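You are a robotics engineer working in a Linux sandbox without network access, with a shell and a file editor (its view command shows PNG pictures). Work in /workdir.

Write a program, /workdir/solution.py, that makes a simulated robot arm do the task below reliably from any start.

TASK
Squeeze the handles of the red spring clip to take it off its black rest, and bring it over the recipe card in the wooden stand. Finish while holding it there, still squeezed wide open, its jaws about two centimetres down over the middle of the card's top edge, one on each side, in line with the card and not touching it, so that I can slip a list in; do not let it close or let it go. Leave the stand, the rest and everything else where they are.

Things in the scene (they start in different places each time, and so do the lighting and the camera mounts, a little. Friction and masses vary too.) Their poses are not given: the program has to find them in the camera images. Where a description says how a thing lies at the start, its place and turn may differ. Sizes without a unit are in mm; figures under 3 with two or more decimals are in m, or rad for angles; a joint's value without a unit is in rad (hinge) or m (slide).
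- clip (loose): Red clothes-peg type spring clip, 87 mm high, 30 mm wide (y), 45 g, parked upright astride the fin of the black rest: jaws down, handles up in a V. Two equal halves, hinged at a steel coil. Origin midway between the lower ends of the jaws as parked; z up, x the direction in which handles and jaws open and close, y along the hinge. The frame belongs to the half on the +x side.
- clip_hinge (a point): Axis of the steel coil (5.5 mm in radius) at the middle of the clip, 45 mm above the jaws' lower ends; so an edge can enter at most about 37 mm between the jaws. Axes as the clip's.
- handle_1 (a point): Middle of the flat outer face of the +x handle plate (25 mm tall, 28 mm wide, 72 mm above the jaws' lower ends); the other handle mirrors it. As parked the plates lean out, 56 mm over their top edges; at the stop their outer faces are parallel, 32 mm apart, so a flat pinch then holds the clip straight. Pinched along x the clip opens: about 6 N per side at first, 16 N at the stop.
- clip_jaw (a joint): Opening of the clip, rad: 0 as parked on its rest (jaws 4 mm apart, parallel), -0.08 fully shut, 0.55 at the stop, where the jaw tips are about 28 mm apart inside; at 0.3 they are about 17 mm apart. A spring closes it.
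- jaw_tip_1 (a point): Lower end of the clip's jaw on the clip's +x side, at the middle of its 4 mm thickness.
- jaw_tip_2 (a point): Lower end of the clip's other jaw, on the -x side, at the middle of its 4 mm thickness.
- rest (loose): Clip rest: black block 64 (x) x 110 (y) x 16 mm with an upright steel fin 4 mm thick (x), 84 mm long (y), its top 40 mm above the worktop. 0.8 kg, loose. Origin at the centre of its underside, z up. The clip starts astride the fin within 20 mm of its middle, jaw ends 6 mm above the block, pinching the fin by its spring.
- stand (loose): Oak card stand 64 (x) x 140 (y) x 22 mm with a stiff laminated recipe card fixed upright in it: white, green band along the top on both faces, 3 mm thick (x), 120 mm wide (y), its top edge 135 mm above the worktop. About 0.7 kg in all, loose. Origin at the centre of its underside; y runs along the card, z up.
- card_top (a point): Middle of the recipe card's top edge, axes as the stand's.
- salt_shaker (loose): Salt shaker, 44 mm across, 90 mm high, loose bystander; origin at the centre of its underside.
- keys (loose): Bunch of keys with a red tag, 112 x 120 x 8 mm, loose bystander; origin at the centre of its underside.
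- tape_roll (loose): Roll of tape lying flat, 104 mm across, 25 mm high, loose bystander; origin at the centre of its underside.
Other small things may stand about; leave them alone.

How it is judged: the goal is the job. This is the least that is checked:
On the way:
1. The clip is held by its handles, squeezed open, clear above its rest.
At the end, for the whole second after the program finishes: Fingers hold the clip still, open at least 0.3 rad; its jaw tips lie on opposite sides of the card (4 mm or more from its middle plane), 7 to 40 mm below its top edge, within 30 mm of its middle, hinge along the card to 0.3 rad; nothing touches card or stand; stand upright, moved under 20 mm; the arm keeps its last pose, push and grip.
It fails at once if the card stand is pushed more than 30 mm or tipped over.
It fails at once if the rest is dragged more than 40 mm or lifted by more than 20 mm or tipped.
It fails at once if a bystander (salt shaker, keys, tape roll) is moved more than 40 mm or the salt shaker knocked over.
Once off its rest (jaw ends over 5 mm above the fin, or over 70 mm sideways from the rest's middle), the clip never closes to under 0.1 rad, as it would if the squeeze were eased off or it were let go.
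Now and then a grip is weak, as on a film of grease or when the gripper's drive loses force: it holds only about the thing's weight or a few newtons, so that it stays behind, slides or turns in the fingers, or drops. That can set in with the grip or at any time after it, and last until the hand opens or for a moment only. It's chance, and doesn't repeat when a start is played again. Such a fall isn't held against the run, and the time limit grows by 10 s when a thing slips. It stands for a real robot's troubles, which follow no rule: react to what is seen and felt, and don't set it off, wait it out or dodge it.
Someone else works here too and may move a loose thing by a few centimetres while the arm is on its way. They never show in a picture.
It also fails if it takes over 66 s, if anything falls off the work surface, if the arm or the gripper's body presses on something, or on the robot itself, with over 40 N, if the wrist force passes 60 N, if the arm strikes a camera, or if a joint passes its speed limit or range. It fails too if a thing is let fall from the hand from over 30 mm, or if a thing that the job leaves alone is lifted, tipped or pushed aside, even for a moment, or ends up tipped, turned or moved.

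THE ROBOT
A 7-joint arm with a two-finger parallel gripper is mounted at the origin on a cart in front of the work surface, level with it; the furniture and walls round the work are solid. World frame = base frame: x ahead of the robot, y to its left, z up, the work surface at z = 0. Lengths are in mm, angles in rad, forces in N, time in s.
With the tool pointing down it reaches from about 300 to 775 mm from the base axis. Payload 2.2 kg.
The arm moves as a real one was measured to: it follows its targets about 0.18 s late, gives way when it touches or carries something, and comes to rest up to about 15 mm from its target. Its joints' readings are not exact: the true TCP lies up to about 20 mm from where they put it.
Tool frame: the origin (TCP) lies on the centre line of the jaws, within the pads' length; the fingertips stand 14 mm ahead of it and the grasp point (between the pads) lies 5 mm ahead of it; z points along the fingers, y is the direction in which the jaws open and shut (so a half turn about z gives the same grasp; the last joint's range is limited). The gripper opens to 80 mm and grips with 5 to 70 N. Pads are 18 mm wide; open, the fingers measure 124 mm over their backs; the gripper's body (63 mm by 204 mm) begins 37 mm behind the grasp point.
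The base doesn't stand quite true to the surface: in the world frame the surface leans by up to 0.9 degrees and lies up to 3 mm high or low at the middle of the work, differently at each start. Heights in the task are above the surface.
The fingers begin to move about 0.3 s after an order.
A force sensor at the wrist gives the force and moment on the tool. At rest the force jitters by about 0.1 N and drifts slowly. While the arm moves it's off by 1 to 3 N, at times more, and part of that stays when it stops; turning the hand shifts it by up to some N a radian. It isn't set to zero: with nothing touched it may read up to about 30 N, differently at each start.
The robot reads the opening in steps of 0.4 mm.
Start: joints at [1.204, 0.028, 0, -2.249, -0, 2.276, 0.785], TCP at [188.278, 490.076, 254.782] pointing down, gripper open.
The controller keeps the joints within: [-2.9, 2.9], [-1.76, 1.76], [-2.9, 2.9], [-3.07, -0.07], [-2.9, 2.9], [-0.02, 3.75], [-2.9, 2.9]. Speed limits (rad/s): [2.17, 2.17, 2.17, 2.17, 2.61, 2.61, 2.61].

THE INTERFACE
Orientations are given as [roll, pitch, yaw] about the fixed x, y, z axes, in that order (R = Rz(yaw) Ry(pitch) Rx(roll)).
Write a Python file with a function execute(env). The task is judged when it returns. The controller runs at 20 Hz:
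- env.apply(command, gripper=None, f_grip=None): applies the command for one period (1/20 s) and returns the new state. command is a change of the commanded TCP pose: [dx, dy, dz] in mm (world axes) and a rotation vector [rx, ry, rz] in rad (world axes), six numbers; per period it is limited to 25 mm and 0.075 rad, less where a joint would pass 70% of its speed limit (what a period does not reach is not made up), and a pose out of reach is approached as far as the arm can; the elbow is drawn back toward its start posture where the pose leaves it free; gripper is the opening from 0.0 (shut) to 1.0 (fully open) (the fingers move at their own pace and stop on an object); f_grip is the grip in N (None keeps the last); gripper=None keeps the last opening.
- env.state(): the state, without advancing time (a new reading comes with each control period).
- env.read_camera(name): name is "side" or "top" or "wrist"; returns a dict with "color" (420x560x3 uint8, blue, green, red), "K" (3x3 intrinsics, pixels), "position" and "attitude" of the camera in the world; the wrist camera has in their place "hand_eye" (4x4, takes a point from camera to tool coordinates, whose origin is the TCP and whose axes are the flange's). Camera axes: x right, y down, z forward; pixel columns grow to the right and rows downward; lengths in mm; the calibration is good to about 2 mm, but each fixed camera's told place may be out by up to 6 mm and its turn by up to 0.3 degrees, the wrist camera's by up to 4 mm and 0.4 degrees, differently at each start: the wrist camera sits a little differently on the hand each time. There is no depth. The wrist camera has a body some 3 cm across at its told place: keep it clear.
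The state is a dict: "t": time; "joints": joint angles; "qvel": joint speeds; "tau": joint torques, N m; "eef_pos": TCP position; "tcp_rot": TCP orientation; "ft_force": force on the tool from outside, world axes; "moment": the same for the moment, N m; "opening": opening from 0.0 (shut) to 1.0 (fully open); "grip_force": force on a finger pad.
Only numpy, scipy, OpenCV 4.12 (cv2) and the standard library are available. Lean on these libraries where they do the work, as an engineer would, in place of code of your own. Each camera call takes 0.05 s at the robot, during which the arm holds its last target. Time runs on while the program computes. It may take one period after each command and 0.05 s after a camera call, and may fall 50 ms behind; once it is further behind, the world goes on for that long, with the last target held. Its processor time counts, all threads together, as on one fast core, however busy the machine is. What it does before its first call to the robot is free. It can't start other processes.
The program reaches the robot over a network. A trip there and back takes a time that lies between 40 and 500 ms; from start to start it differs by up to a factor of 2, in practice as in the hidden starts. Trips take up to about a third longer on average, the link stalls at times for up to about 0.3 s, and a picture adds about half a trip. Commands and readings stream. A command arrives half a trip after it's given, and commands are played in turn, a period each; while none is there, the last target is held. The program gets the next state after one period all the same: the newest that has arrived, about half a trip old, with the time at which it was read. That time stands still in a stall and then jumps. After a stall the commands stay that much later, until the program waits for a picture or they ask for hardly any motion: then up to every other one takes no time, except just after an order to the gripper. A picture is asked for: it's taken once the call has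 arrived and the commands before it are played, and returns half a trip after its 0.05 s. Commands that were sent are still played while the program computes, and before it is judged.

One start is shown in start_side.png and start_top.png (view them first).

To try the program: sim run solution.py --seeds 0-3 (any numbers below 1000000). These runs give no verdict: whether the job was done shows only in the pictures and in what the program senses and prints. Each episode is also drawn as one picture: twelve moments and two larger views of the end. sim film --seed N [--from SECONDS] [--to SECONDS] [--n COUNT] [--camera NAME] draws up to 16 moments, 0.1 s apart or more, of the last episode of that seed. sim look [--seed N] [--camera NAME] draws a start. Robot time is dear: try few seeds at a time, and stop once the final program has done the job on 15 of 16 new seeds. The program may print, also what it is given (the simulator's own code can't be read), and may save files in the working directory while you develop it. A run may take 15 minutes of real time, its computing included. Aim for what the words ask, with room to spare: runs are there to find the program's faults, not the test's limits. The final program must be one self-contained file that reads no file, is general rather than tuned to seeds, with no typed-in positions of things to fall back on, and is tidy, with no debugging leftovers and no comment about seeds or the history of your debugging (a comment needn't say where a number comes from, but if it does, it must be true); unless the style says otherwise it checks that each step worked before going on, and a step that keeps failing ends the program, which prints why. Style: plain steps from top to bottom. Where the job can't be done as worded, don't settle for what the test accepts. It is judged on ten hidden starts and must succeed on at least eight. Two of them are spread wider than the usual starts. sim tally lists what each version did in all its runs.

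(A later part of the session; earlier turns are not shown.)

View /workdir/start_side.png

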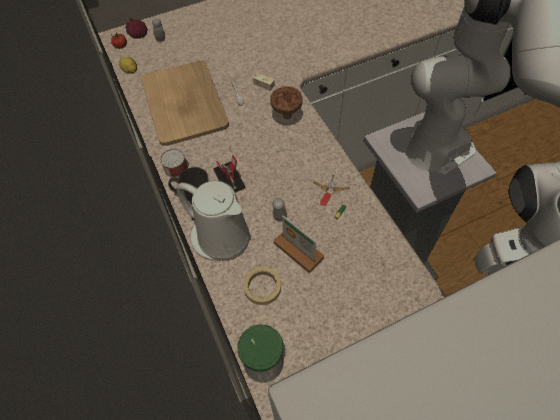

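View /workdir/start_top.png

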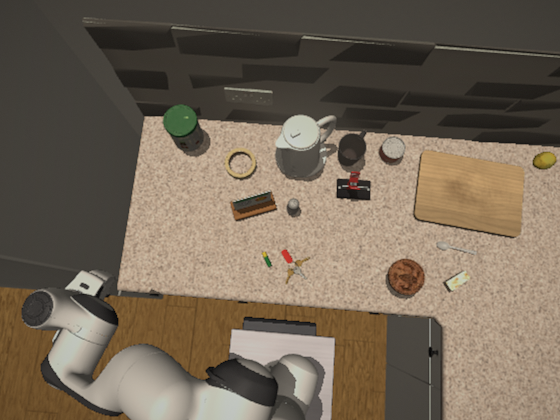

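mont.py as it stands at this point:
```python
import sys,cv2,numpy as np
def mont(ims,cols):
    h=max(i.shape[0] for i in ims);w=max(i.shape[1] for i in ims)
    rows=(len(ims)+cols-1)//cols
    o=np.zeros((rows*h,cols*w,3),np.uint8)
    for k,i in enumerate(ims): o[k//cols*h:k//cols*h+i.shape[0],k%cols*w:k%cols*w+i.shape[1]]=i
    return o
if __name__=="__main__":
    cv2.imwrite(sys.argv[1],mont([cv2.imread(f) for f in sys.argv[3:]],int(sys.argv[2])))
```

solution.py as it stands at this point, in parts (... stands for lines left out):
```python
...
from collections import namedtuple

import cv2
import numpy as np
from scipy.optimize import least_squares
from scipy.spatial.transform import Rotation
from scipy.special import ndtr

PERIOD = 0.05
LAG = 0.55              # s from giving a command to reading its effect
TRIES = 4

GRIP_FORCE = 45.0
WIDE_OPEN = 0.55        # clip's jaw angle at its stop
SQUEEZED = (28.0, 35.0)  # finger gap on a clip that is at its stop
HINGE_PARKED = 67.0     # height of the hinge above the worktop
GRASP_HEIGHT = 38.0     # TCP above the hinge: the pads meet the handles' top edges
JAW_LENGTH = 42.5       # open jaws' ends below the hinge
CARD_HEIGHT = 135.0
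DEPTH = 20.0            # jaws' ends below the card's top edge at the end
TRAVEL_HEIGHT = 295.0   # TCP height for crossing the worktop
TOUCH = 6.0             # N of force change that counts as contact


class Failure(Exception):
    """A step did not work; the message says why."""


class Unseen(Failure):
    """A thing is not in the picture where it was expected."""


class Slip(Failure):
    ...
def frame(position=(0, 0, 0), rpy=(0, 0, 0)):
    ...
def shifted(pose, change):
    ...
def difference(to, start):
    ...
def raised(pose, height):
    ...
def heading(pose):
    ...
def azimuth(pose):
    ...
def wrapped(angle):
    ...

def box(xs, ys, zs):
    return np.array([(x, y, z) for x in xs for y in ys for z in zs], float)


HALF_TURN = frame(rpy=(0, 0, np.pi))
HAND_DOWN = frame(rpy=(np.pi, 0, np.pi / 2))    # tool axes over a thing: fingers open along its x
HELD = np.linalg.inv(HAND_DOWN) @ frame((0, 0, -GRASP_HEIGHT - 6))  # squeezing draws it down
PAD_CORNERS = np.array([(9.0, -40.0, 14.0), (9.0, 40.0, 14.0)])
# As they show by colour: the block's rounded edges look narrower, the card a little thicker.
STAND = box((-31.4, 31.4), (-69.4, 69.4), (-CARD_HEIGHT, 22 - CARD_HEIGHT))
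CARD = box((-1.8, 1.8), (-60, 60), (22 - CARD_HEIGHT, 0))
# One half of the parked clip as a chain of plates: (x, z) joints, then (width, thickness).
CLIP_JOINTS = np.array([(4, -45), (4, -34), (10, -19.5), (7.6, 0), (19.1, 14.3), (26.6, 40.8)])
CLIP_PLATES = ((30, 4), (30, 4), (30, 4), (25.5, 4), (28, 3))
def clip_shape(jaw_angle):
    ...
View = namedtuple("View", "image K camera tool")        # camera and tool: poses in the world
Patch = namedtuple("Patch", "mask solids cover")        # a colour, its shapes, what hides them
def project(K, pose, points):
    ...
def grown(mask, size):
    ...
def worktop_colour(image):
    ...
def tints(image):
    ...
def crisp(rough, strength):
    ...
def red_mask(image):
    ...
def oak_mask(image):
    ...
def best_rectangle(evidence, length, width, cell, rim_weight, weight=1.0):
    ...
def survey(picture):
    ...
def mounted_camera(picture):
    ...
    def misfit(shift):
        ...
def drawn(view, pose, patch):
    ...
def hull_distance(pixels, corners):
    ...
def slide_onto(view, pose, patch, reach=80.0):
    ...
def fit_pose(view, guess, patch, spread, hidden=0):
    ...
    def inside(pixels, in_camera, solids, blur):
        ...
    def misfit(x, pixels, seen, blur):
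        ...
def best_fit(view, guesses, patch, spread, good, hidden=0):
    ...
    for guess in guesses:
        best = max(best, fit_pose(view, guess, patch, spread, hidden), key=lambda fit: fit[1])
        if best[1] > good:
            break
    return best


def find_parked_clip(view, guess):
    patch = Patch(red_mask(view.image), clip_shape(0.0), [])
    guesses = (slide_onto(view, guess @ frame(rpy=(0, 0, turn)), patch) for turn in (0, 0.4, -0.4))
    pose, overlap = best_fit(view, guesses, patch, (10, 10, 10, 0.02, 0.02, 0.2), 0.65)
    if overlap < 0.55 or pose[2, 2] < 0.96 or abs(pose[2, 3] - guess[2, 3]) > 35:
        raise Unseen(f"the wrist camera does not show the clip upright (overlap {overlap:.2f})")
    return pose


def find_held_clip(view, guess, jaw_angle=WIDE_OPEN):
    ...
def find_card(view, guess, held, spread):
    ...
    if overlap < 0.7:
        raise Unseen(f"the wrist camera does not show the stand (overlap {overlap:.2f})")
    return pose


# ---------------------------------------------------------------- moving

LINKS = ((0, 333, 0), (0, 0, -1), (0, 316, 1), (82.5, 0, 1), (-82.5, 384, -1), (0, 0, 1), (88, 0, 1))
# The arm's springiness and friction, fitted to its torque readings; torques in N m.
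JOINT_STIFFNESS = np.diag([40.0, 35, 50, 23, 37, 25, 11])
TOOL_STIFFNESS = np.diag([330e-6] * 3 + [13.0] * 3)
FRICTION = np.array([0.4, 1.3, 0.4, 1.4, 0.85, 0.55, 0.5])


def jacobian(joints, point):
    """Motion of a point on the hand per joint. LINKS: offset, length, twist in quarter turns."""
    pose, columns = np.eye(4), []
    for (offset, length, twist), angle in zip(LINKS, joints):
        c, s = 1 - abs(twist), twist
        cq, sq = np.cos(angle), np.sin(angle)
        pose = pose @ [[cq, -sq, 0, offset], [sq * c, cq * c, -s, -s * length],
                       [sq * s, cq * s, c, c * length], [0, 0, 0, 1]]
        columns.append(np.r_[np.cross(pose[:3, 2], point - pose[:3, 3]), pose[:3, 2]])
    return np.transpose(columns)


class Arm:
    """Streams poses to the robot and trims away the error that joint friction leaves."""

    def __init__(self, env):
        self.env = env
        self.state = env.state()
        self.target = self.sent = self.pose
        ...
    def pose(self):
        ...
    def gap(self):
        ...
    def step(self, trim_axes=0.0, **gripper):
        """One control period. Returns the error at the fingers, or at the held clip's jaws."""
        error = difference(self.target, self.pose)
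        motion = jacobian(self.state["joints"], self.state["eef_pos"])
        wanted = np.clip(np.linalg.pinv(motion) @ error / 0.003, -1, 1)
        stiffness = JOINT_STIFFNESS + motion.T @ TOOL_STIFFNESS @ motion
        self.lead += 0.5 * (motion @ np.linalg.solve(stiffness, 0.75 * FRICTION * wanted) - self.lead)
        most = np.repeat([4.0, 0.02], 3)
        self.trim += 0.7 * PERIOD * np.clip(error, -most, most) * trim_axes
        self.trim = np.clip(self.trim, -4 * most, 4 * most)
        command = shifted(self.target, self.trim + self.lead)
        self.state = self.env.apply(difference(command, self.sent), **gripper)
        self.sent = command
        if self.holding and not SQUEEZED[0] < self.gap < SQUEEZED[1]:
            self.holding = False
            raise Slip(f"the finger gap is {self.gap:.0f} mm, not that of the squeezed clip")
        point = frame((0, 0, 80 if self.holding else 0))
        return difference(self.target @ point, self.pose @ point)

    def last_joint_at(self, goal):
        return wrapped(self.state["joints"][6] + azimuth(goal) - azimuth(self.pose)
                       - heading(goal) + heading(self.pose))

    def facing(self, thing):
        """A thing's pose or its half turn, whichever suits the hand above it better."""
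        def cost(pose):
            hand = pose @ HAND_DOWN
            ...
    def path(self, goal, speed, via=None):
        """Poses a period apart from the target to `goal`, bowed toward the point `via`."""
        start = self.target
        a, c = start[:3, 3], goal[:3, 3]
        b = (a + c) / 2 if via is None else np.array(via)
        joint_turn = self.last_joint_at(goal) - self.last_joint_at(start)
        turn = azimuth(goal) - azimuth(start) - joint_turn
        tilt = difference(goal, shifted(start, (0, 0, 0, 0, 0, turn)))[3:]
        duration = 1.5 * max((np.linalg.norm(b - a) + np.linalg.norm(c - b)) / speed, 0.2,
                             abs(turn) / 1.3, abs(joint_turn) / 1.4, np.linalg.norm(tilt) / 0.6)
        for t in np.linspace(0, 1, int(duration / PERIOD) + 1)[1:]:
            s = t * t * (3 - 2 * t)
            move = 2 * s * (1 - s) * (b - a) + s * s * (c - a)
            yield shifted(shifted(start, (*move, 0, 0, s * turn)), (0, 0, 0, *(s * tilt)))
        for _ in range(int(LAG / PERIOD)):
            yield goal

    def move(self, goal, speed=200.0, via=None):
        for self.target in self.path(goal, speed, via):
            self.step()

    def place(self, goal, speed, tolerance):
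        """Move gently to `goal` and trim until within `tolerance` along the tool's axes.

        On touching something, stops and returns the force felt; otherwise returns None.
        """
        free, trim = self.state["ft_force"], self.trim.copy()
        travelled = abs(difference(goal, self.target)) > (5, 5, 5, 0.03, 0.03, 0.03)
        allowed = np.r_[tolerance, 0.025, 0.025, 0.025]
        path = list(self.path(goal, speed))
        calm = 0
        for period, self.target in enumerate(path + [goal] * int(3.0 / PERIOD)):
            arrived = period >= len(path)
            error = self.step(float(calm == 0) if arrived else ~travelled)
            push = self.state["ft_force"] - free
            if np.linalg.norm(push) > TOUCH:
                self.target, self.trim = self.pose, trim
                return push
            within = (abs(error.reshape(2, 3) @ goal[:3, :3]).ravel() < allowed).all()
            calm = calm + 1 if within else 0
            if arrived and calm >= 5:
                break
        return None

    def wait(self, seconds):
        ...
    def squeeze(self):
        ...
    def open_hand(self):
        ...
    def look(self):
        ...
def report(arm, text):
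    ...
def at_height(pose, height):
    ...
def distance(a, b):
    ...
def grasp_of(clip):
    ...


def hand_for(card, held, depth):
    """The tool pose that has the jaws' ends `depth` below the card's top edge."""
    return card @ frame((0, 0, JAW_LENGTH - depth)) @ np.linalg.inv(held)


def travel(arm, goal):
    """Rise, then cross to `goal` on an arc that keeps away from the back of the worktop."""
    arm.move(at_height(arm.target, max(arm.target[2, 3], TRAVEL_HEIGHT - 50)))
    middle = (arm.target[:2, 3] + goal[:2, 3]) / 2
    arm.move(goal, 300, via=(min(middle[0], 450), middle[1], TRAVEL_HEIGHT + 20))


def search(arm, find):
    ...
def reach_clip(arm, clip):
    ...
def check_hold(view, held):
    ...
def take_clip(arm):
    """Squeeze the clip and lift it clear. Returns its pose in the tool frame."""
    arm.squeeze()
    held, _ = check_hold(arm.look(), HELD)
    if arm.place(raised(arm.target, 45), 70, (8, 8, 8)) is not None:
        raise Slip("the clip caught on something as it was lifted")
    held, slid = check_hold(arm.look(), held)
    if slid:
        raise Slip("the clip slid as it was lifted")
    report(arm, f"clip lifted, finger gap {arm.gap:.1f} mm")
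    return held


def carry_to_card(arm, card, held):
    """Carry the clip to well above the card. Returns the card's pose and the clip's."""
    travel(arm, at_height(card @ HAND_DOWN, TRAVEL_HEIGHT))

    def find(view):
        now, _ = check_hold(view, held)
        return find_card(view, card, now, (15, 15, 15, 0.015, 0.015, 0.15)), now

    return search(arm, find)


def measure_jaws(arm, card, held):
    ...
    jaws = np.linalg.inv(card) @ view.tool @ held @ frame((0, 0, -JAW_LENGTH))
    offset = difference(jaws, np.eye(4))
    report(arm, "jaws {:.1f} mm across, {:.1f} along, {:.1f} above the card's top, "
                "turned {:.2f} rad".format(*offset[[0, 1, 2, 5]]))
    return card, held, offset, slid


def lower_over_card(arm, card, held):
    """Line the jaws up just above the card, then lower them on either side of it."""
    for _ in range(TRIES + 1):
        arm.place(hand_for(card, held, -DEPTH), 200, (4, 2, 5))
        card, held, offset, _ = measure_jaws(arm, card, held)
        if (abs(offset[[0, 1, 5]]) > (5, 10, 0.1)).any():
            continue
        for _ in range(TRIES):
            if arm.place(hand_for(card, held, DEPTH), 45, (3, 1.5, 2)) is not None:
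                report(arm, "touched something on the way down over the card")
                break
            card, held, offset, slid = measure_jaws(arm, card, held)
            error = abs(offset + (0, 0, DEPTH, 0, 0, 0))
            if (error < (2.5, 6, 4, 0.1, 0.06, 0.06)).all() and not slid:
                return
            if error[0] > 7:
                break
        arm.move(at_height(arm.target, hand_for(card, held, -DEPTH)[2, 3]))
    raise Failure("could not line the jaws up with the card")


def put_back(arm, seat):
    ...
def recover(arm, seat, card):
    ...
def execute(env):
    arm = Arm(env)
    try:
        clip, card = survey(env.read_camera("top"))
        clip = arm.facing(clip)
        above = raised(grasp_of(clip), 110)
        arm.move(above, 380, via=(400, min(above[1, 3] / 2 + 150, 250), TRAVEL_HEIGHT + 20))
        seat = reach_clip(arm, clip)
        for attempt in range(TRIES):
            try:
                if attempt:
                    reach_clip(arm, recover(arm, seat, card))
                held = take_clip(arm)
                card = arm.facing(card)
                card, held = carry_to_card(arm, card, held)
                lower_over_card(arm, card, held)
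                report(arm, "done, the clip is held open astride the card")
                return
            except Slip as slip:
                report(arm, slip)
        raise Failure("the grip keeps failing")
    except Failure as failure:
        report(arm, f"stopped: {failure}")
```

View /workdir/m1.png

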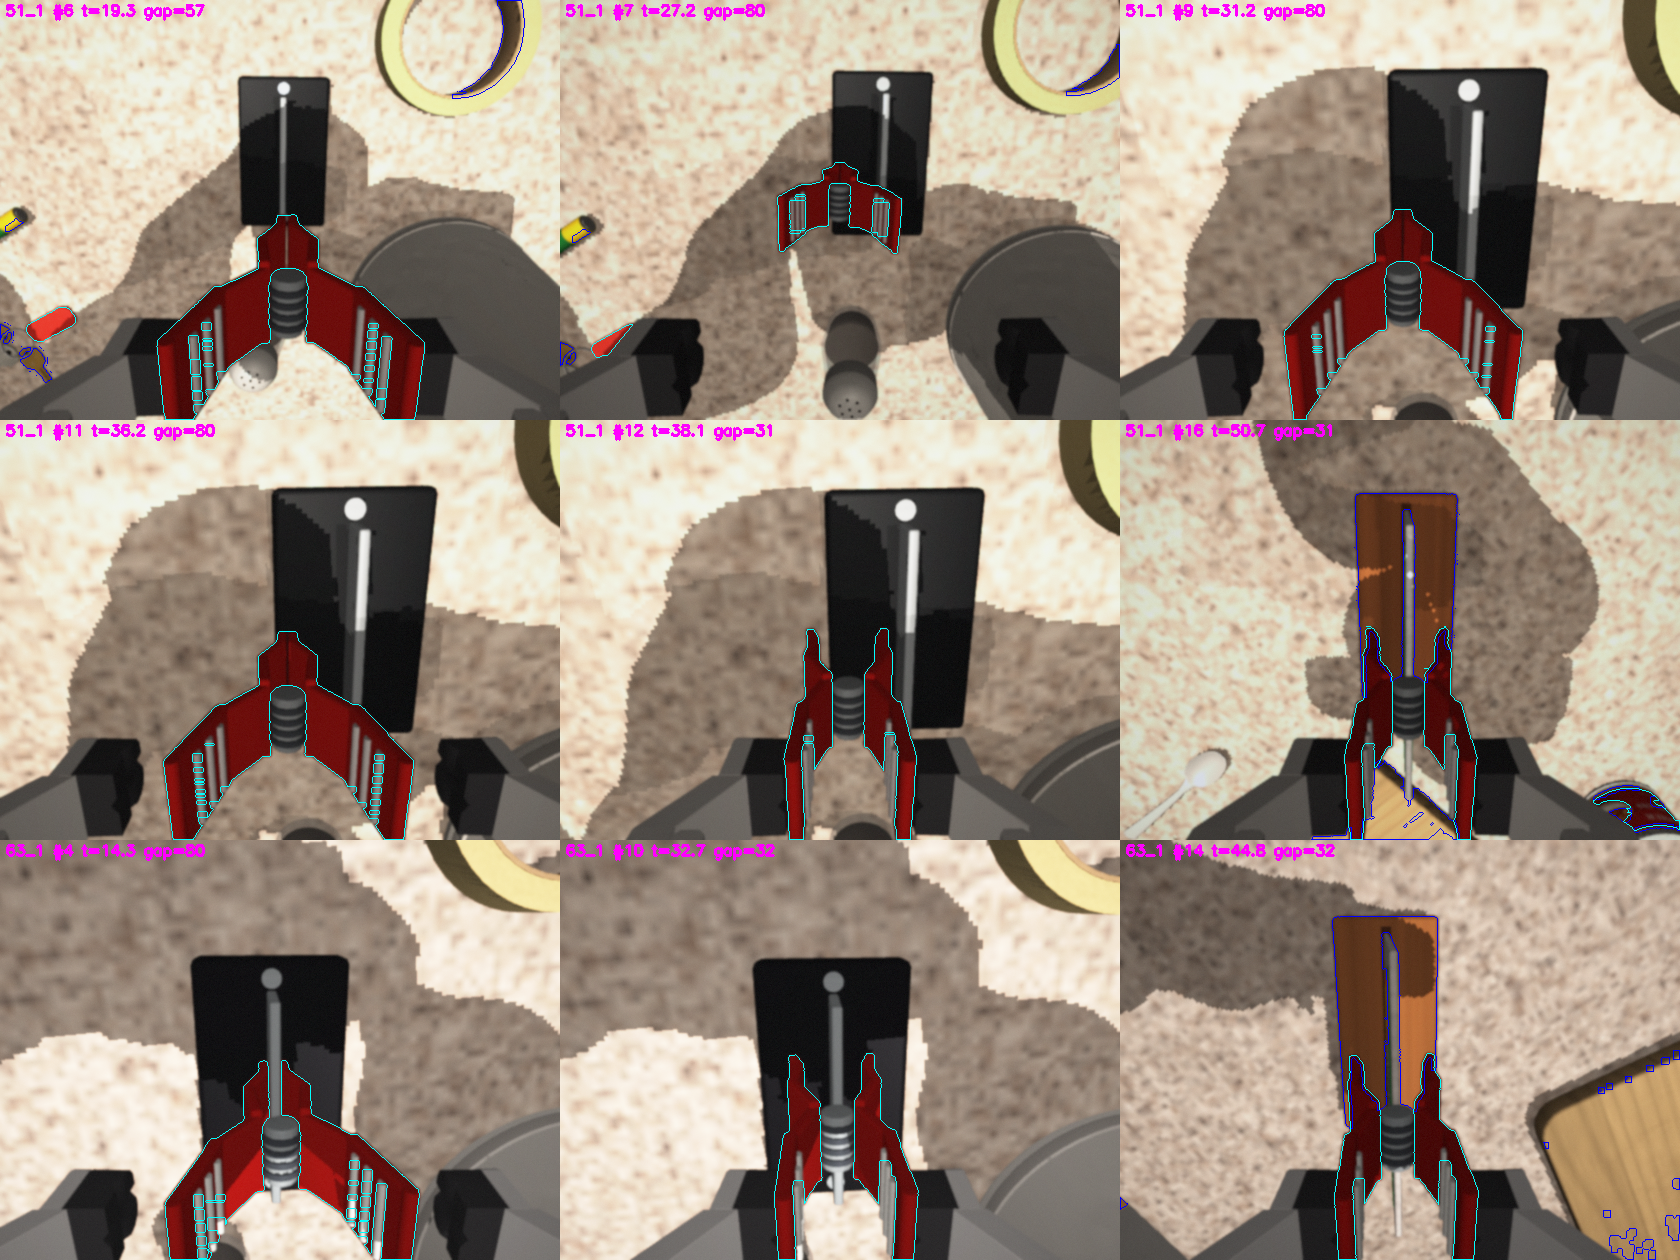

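```bash
cd /workdir; python3 - <<'E'
s=open("solution.py").read()
def rep(a,b):
    global s
    assert s.count(a)==1,a
    s=s.replace(a,b)
a=s.index("PERIOD = 0.05");b=s.index("class Failure")
s=s[:a]+'''PERIOD = 0.05
LAG = 0.55                  # s from giving a command to reading its effect
TRIES = 4

GRIP_FORCE = 45.0
TOUCH = 6.0                 # change of force that counts as contact
WIDE_OPEN = 0.55            # the clip's jaw angle at its stop
SQUEEZED = (28.0, 35.0)     # finger gap on a clip that is at its stop
HINGE_PARKED = 67.0         # height of the hinge above the worktop
GRASP_HEIGHT = 38.0         # TCP above the hinge: the pads meet the handles' top edges
JAW_LENGTH = 42.5           # the open jaws' ends below the hinge
CARD_HEIGHT = 135.0
DEPTH = 20.0                # the jaws' ends below the card's top edge at the end
TRAVEL_HEIGHT = 295.0       # TCP height for crossing the worktop
TRAVEL_REACH = 715.0        # easy reach at that height


'''+s[b:]
rep('''LINKS = ((0, 333, 0), (0, 0, -1), (0, 316, 1), (82.5, 0, 1), (-82.5, 384, -1), (0, 0, 1), (88, 0, 1))
# The arm's springiness and friction, fitted to its torque readings; torques in N m.
''','''# Per link: offset, length, twist in quarter turns.
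LINKS = ((0, 333, 0), (0, 0, -1), (0, 316, 1), (82.5, 0, 1),
         (-82.5, 384, -1), (0, 0, 1), (88, 0, 1))
# Rough springiness and joint friction of the arm, with torques in N m.
''')
rep('"""Motion of a point on the hand per joint. LINKS: offset, length, twist in quarter turns."""','"""The hand\'s motion at a point, per unit turn of each joint."""')
rep('''    """Streams poses to the robot and trims away the error that joint friction leaves."""''','''    """Streams poses to the robot.

    Friction would leave the arm several mm short. So the command leads the target by most of
    what each joint needs to break free, and a slow trim takes out the remaining error.
    """''')
rep('''        self.lead += 0.5 * (motion @ np.linalg.solve(stiffness, 0.75 * FRICTION * wanted) - self.lead)
''','''        lead = motion @ np.linalg.solve(stiffness, 0.75 * FRICTION * wanted)
        self.lead = (self.lead + lead) / 2
''')
rep('''    def last_joint_at(self, goal):
''','''    def last_joint_at(self, goal):
        """About where the last joint would stand with the hand at `goal`."""
''')
rep('''        for self.target in self.path(goal, speed, via):
''','''        for pose in self.path(goal, speed, via):
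            self.target = pose
''')
rep('''        for period, self.target in enumerate(path + [goal] * int(3.0 / PERIOD)):
''','''        for period, pose in enumerate(path + [goal] * int(3.0 / PERIOD)):
            self.target = pose
''')
rep("def place(self, goal, speed, tolerance):","def place(self, goal, speed, tolerance, touch=TOUCH):")
rep("np.linalg.norm(push) > TOUCH","np.linalg.norm(push) > touch")
rep("70, (8, 8, 8)) is not None","70, (8, 8, 8), 2 * TOUCH) is not None")
rep('''"""Poses a period apart from the target to `goal`, bowed toward the point `via`."""''','''"""Poses a period apart to `goal`, bowed toward `via`, then a pause for the arm's lag."""''')
rep('''def find_parked_clip(view, guess):
''','''def find_parked_clip(view, guess):
    """The pose of the clip standing upright, not held."""
''')
a=s.index("def carry_to_card");b=s.index("def lower_over_card")
s=s[:a]+'''def measure_jaws(arm, card, held, spread=(5, 5, 1.5, 0.01, 0.01, 0.1)):
    """Look at clip and card together.

    Returns their poses, the jaws' ends in the card's frame, and whether the clip has slid.
    """
    def find(view):
        now, slid = check_hold(view, held)
        return find_card(view, card, now, spread), now, slid

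    card, held, slid = search(arm, find)
    jaws = np.linalg.inv(card) @ arm.pose @ held @ frame((0, 0, -JAW_LENGTH))
    offset = difference(jaws, np.eye(4))
    report(arm, "jaws from the card's top: {:.1f} mm across, {:.1f} along, {:.1f} up, "
                "turned {:.2f} rad".format(*offset[[0, 1, 2, 5]]))
    return card, held, offset, slid


def carry_to_card(arm, card, held):
    """Carry the clip to well above the card. Returns the card's pose and the clip's."""
    above = at_height(card @ HAND_DOWN, TRAVEL_HEIGHT)
    above[:2, 3] *= min(1.0, TRAVEL_REACH / np.linalg.norm(above[:2, 3]))
    travel(arm, above)
    card, held, _, _ = measure_jaws(arm, card, held, (15, 15, 15, 0.015, 0.015, 0.15))
    return card, held


'''+s[b:]
rep("HELD = np.linalg.inv(HAND_DOWN) @ frame((0, 0, -GRASP_HEIGHT - 6))  # squeezing draws it down\n","# The clip in the tool frame after a good grip; squeezing draws it 6 mm down.\nHELD = np.linalg.inv(HAND_DOWN) @ frame((0, 0, -GRASP_HEIGHT - 6))\n")
rep('''        clip, card = survey(env.read_camera("top"))
        clip = arm.facing(clip)
        above = raised(grasp_of(clip), 110)
        arm.move(above, 380, via=(400, min(above[1, 3] / 2 + 150, 250), TRAVEL_HEIGHT + 20))
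        seat''','''        clip, card = survey(env.read_camera("top"))
        clip = arm.facing(clip)
        leave_start(arm, raised(grasp_of(clip), 110))
        seat''')
rep('''def travel(arm, goal):''','''def leave_start(arm, goal):
    """Swing in over the front of the worktop, away from the furniture on the left."""
    arm.move(goal, 380, via=(400, min(goal[1, 3] / 2 + 150, 250), TRAVEL_HEIGHT + 20))


def travel(arm, goal):''')
open("solution.py","w").write(s)
E
awk 'length>100' solution.py; python3 -m pyflakes solution.py 2>&1 | head -3; sim run solution.py --seeds 2000-2007 | grep -v printed
```

```text
seed 2000: ran (22.85 s, 0.64 s of it while the program computed)
  peaks (forces smoothed over 0.04 s; joint_speed as a share of its limit): {'wrist_N': 2.0, 'joint_speed': 0.3}
    7.8 s: fingers beside the handles, off by [ 1.5 -0.3 -0.1] mm
    11.8 s: clip lifted, finger gap 31.0 mm
    16.7 s: jaws from the card's top: -11.8 mm across, -7.1 along, 59.2 up, turned 0.02 rad
    18.7 s: jaws from the card's top: 0.5 mm across, 2.8 along, 19.3 up, turned 0.00 rad
    21.3 s: jaws from the card's top: 0.3 mm across, 1.4 along, -20.4 up, turned -0.00 rad
    21.3 s: done, the clip is held open astride the card
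seed 2001: ran (24.61 s, 0.74 s of it while the program computed)
  peaks (forces smoothed over 0.04 s; joint_speed as a share of its limit): {'wrist_N': 1.93, 'joint_speed': 0.34}
    8.6 s: fingers beside the handles, off by [ 1.2  0.8 -0.4] mm
    12.8 s: clip lifted, finger gap 31.0 mm
    17.8 s: jaws from the card's top: -8.0 mm across, -23.6 along, 63.8 up, turned -0.02 rad
    20.5 s: jaws from the card's top: -1.7 mm across, 2.0 along, 19.8 up, turned 0.00 rad
    23.0 s: jaws from the card's top: 1.3 mm across, 0.5 along, -19.6 up, turned 0.01 rad
    23.0 s: done, the clip is held open astride the card
seed 2002: ran (23.18 s, 0.78 s of it while the program computed)
  peaks (forces smoothed over 0.04 s; joint_speed as a share of its limit): {'wrist_N': 1.81, 'joint_speed': 0.27}
    7.8 s: fingers beside the handles, off by [ 0.6 -0.6  0.1] mm
    11.9 s: clip lifted, finger gap 31.0 mm
    16.6 s: jaws from the card's top: -11.3 mm across, -12.3 along, 61.8 up, turned 0.04 rad
    19.1 s: jaws from the card's top: -2.5 mm across, 4.0 along, 20.0 up, turned 0.00 rad
    21.6 s: jaws from the card's top: -1.5 mm across, 0.3 along, -20.4 up, turned -0.01 rad
    21.6 s: done, the clip is held open astride the card
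seed 2003: ran (24.0 s, 0.73 s of it while the program computed)
  peaks (forces smoothed over 0.04 s; joint_speed as a share of its limit): {'wrist_N': 1.7, 'joint_speed': 0.44}
    8.9 s: fingers beside the handles, off by [-0.5  1.7 -0.7] mm
    13.0 s: clip lifted, finger gap 31.0 mm
    17.5 s: jaws from the card's top: -12.3 mm across, -8.9 along, 68.7 up, turned 0.04 rad
    19.9 s: jaws from the card's top: 2.9 mm across, -1.0 along, 19.3 up, turned -0.01 rad
    22.4 s: jaws from the card's top: 0.9 mm across, -0.1 along, -19.6 up, turned -0.00 rad
    22.4 s: done, the clip is held open astride the card
seed 2004: ran (25.35 s, 0.57 s of it while the program computed)
  peaks (forces smoothed over 0.04 s; joint_speed as a share of its limit): {'wrist_N': 2.47, 'joint_speed': 0.55}
    9.6 s: fingers beside the handles, off by [ 1.5 -0.   1.6] mm
    13.9 s: clip lifted, finger gap 31.0 mm
    18.3 s: jaws from the card's top: -13.9 mm across, -0.1 along, 67.2 up, turned -0.04 rad
    21.2 s: jaws from the card's top: 1.0 mm across, 4.8 along, 21.4 up, turned 0.00 rad
    23.8 s: jaws from the card's top: -0.1 mm across, -0.7 along, -18.3 up, turned 0.00 rad
    23.8 s: done, the clip is held open astride the card
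seed 2005: ran (22.56 s, 0.42 s of it while the program computed)
  peaks (forces smoothed over 0.04 s; joint_speed as a share of its limit): {'wrist_N': 1.88, 'joint_speed': 0.35}
    8.8 s: fingers beside the handles, off by [0.2 0.9 1.8] mm
    12.3 s: clip lifted, finger gap 31.0 mm
    16.8 s: jaws from the card's top: -16.5 mm across, -13.4 along, 68.4 up, turned -0.01 rad
    18.8 s: jaws from the card's top: 3.5 mm across, 1.0 along, 19.1 up, turned -0.01 rad
    21.1 s: jaws from the card's top: 2.2 mm across, 1.0 along, -20.5 up, turned 0.00 rad
    21.1 s: done, the clip is held open astride the card
seed 2006: ran (25.54 s, 0.51 s of it while the program computed)
  peaks (forces smoothed over 0.04 s; joint_speed as a share of its limit): {'wrist_N': 1.87, 'joint_speed': 0.4}
    9.6 s: fingers beside the handles, off by [-1.1  0.7  1.3] mm
    13.5 s: clip lifted, finger gap 31.0 mm
    19.1 s: jaws from the card's top: 1.7 mm across, 9.1 along, 69.4 up, turned -0.01 rad
    21.5 s: jaws from the card's top: 0.7 mm across, -5.5 along, 19.7 up, turned -0.01 rad
    24.0 s: jaws from the card's top: -1.3 mm across, 1.3 along, -19.3 up, turned -0.01 rad
    24.0 s: done, the clip is held open astride the card
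seed 2007: ran (24.51 s, 0.62 s of it while the program computed)
  peaks (forces smoothed over 0.04 s; joint_speed as a share of its limit): {'wrist_N': 1.9, 'joint_speed': 0.33}
    8.3 s: fingers beside the handles, off by [-0.6  0.9  2.1] mm
    12.5 s: clip lifted, finger gap 31.0 mm
    17.7 s: jaws from the card's top: 12.8 mm across, -21.2 along, 70.3 up, turned -0.09 rad
    20.4 s: jaws from the card's top: -1.6 mm across, -1.7 along, 19.4 up, turned -0.01 rad
    22.9 s: jaws from the card's top: 0.0 mm across, -0.4 along, -19.3 up, turned 0.00 rad
    22.9 s: done, the clip is held open astride the card
seed 2000 drawn, picture: /workdir/pics/film_44_2000.png
seed 2001 drawn, picture: /workdir/pics/film_44_2001.png
seed 2002 drawn, picture: /workdir/pics/film_44_2002.png
seed 2003 drawn, picture: /workdir/pics/film_44_2003.png
seed 2004 drawn, picture: /workdir/pics/film_44_2004.png
seed 2005 drawn, picture: /workdir/pics/film_44_2005.png
seed 2006 drawn, picture: /workdir/pics/film_44_2006.png
seed 2007 drawn, picture: /workdir/pics/film_44_2007.png
8 run
```

```bash
cd /workdir; sim run solution.py --seeds 2008-2015 | grep -v -e printed -e drawn; python3 -c "
import cv2,glob
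from mont import mont
F=[glob.glob(f'pics/film_*_{s}.png')[0] for s in range(2000,2016)]
cv2.imwrite('m1.png',mont([cv2.resize(cv2.imread(f)[675:],None,fx=.55,fy=.55,interpolation=cv2.INTER_AREA) for f in F],3))"; sim tally
```

View /workdir/m1.png

```text
seed 2008: ran (21.91 s, 0.52 s of it while the program computed)
  peaks (forces smoothed over 0.04 s; joint_speed as a share of its limit): {'wrist_N': 1.94, 'joint_speed': 0.32}
    7.6 s: fingers beside the handles, off by [0.1 0.1 1. ] mm
    11.3 s: clip lifted, finger gap 31.0 mm
    15.7 s: jaws from the card's top: 1.0 mm across, -15.3 along, 65.1 up, turned 0.03 rad
    17.8 s: jaws from the card's top: -2.0 mm across, 2.9 along, 19.8 up, turned -0.00 rad
    20.4 s: jaws from the card's top: -1.0 mm across, -0.1 along, -21.1 up, turned -0.00 rad
    20.4 s: done, the clip is held open astride the card
seed 2009: ran (25.32 s, 0.4 s of it while the program computed)
  peaks (forces smoothed over 0.04 s; joint_speed as a share of its limit): {'wrist_N': 1.76, 'joint_speed': 0.34}
    9.6 s: fingers beside the handles, off by [ 0.4 -1.1 -0. ] mm
    13.8 s: clip lifted, finger gap 31.0 mm
    18.8 s: jaws from the card's top: -20.6 mm across, -12.6 along, 64.2 up, turned -0.05 rad
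    21.2 s: jaws from the card's top: 4.7 mm across, 2.0 along, 20.0 up, turned -0.01 rad
    23.8 s: jaws from the card's top: 0.8 mm across, -1.9 along, -20.3 up, turned 0.00 rad
    23.8 s: done, the clip is held open astride the card
seed 2010: ran (23.2 s, 0.7 s of it while the program computed)
  peaks (forces smoothed over 0.04 s; joint_speed as a share of its limit): {'wrist_N': 2.5, 'joint_speed': 0.36}
    8.6 s: fingers beside the handles, off by [1.1 1.2 0.1] mm
    12.3 s: clip lifted, finger gap 31.0 mm
    17.4 s: jaws from the card's top: -8.4 mm across, 19.0 along, 65.2 up, turned -0.08 rad
    19.2 s: jaws from the card's top: 0.9 mm across, -3.7 along, 19.6 up, turned -0.00 rad
    21.7 s: jaws from the card's top: -1.9 mm across, -1.3 along, -19.3 up, turned -0.00 rad
    21.7 s: done, the clip is held open astride the card
seed 2011: ran (25.44 s, 0.72 s of it while the program computed)
  peaks (forces smoothed over 0.04 s; joint_speed as a share of its limit): {'wrist_N': 1.8, 'joint_speed': 0.41}
    8.4 s: fingers beside the handles, off by [-0.5  0.6  0.4] mm
    12.8 s: clip lifted, finger gap 31.0 mm
    18.0 s: jaws from the card's top: -17.7 mm across, 7.6 along, 68.6 up, turned -0.10 rad
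    21.2 s: jaws from the card's top: 1.3 mm across, 2.8 along, 21.4 up, turned 0.00 rad
    23.9 s: jaws from the card's top: -0.2 mm across, 0.1 along, -19.7 up, turned 0.00 rad
    23.9 s: done, the clip is held open astride the card
seed 2012: ran (24.67 s, 0.47 s of it while the program computed)
  peaks (forces smoothed over 0.04 s; joint_speed as a share of its limit): {'wrist_N': 1.78, 'joint_speed': 0.36}
    9.2 s: fingers beside the handles, off by [ 1.3 -0.4 -0.9] mm
    12.8 s: clip lifted, finger gap 31.0 mm
    19.1 s: jaws from the card's top: -15.5 mm across, 12.1 along, 65.0 up, turned -0.05 rad
    20.8 s: jaws from the card's top: 1.2 mm across, -3.6 along, 19.3 up, turned -0.00 rad
    23.2 s: jaws from the card's top: -0.7 mm across, -1.8 along, -20.2 up, turned 0.00 rad
    23.2 s: done, the clip is held open astride the card
seed 2013: ran (22.87 s, 0.77 s of it while the program computed)
  peaks (forces smoothed over 0.04 s; joint_speed as a share of its limit): {'wrist_N': 1.92, 'joint_speed': 0.31}
    7.9 s: fingers beside the handles, off by [0.1 0.5 2. ] mm
    11.9 s: clip lifted, finger gap 31.3 mm
    16.8 s: jaws from the card's top: -15.8 mm across, 2.3 along, 63.2 up, turned -0.17 rad
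    18.9 s: jaws from the card's top: 2.6 mm across, -0.1 along, 21.3 up, turned -0.01 rad
    21.4 s: jaws from the card's top: 0.2 mm across, -0.3 along, -20.7 up, turned 0.00 rad
    21.4 s: done, the clip is held open astride the card
seed 2014: ran (26.22 s, 0.59 s of it while the program computed)
  peaks (forces smoothed over 0.04 s; joint_speed as a share of its limit): {'wrist_N': 1.78, 'joint_speed': 0.33}
    9.9 s: fingers beside the handles, off by [ 1.1 -0.7 -0.8] mm
    14.1 s: clip lifted, finger gap 31.0 mm
    19.3 s: jaws from the card's top: -18.9 mm across, -1.5 along, 60.7 up, turned 0.08 rad
    22.1 s: jaws from the card's top: 1.2 mm across, -1.9 along, 19.0 up, turned -0.01 rad
    24.7 s: jaws from the card's top: 0.6 mm across, -0.9 along, -19.1 up, turned 0.00 rad
    24.7 s: done, the clip is held open astride the card
seed 2015: ran (22.24 s, 1.28 s of it while the program computed)
  peaks (forces smoothed over 0.04 s; joint_speed as a share of its limit): {'wrist_N': 1.68, 'joint_speed': 0.28}
    8.1 s: fingers beside the handles, off by [2.5 2.6 0.2] mm
    12.2 s: clip lifted, finger gap 31.0 mm
    16.5 s: jaws from the card's top: 0.8 mm across, -17.7 along, 62.8 up, turned -0.07 rad
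    18.4 s: jaws from the card's top: -1.7 mm across, 0.8 along, 19.6 up, turned -0.01 rad
    20.8 s: jaws from the card's top: 0.1 mm across, 1.4 along, -22.4 up, turned 0.00 rad
    20.8 s: done, the clip is held open astride the card
8 run
versions 1-4: 8 runs
version 5, dev.py: 6 runs, on seeds 1,9,23,25,30,32; peak wrist force 2 N, highest fall 0 mm, largest shift of a thing to be left alone 0 mm
version 6, dev.py: 12 runs, on seeds 100-111; peak wrist force 2 N, highest fall 0 mm, largest shift of a thing to be left alone 0 mm
version 7, dev.py: 2 runs, on seeds 12-13; peak wrist force 5 N, highest fall 0 mm, largest shift of a thing to be left alone 0 mm
version 8, dev.py: 1 runs, on seeds 63; peak wrist force 17 N, highest fall 0 mm, largest shift of a thing to be left alone 2 mm
version 9, dev.py: 1 runs, on seeds 51; peak wrist force 10 N, highest fall 0 mm, largest shift of a thing to be left alone 0 mm
version 10, dev.py: 1 runs, on seeds 61; peak wrist force 2 N, highest fall 0 mm, largest shift of a thing to be left alone 0 mm
version 11, dev.py: 1 runs, on seeds 60; peak wrist force 2 N, highest fall 6 mm, largest shift of a thing to be left alone 0 mm
version 12, dev.py: 1 runs, on seeds 75; peak wrist force 2 N, highest fall 0 mm, largest shift of a thing to be left alone 0 mm
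version 13, dev.py: 1 runs, on seeds 63; peak wrist force 12 N, highest fall 0 mm, largest shift of a thing to be left alone 0 mm
version 14, dev.py: 1 runs, on seeds 51; peak wrist force 10 N, highest fall 0 mm, largest shift of a thing to be left alone 0 mm
version 15, dev.py: 1 runs, on seeds 60; peak wrist force 2 N, highest fall 0 mm, largest shift of a thing to be left alone 0 mm
version 16, solution.py as it stands: 16 runs, on seeds 2000-2015; peak wrist force 2 N, highest fall 0 mm, largest shift of a thing to be left alone 0 mm
```

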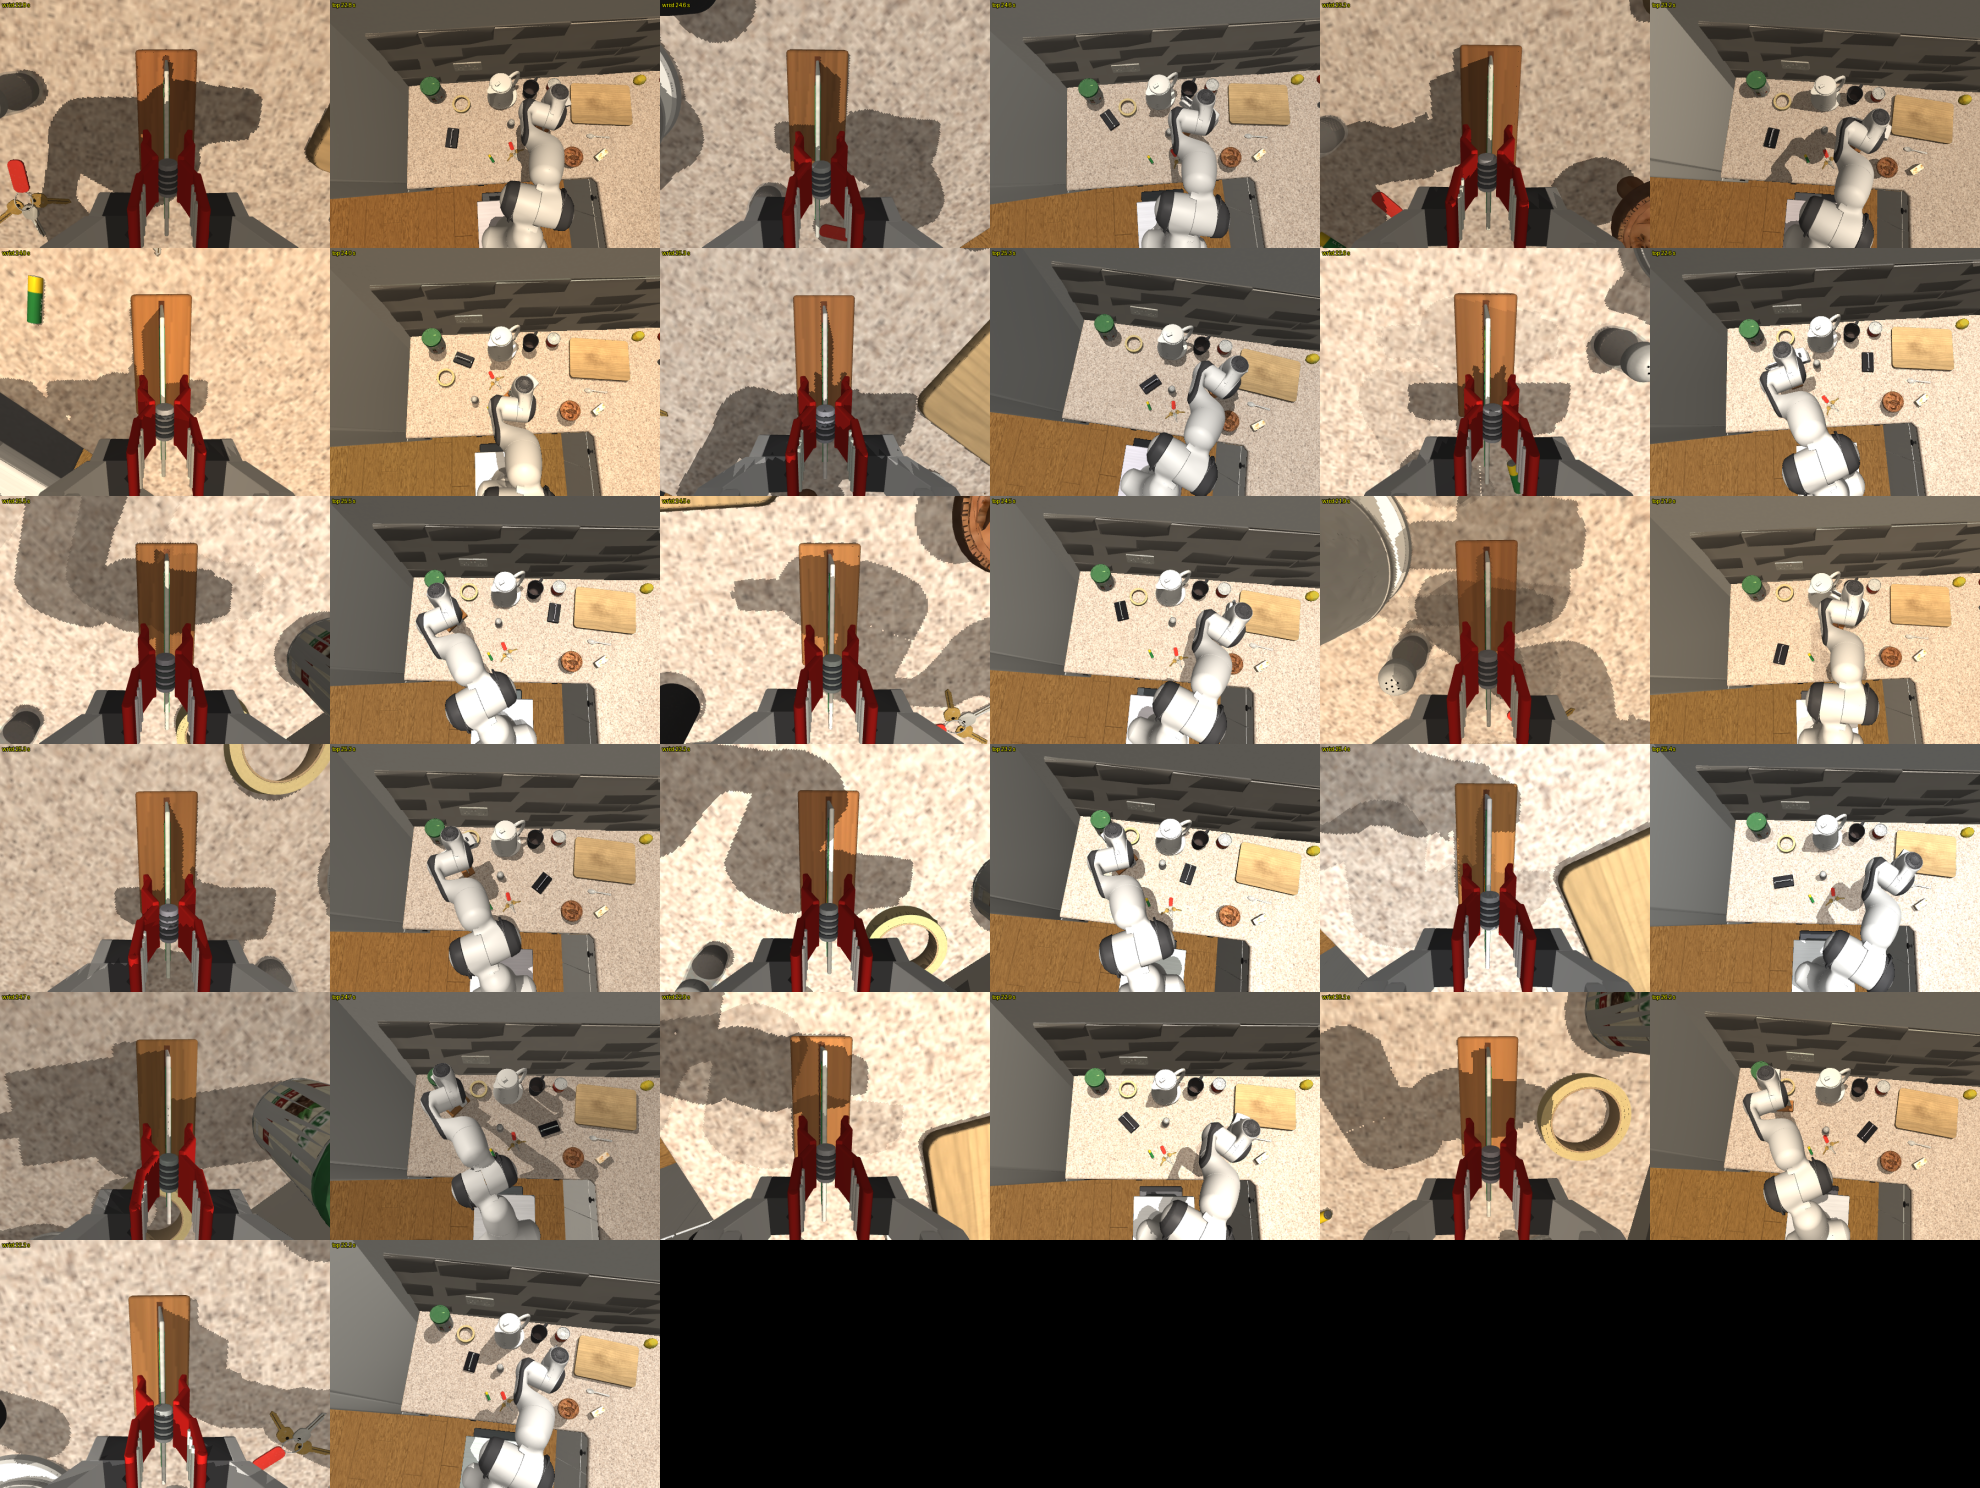

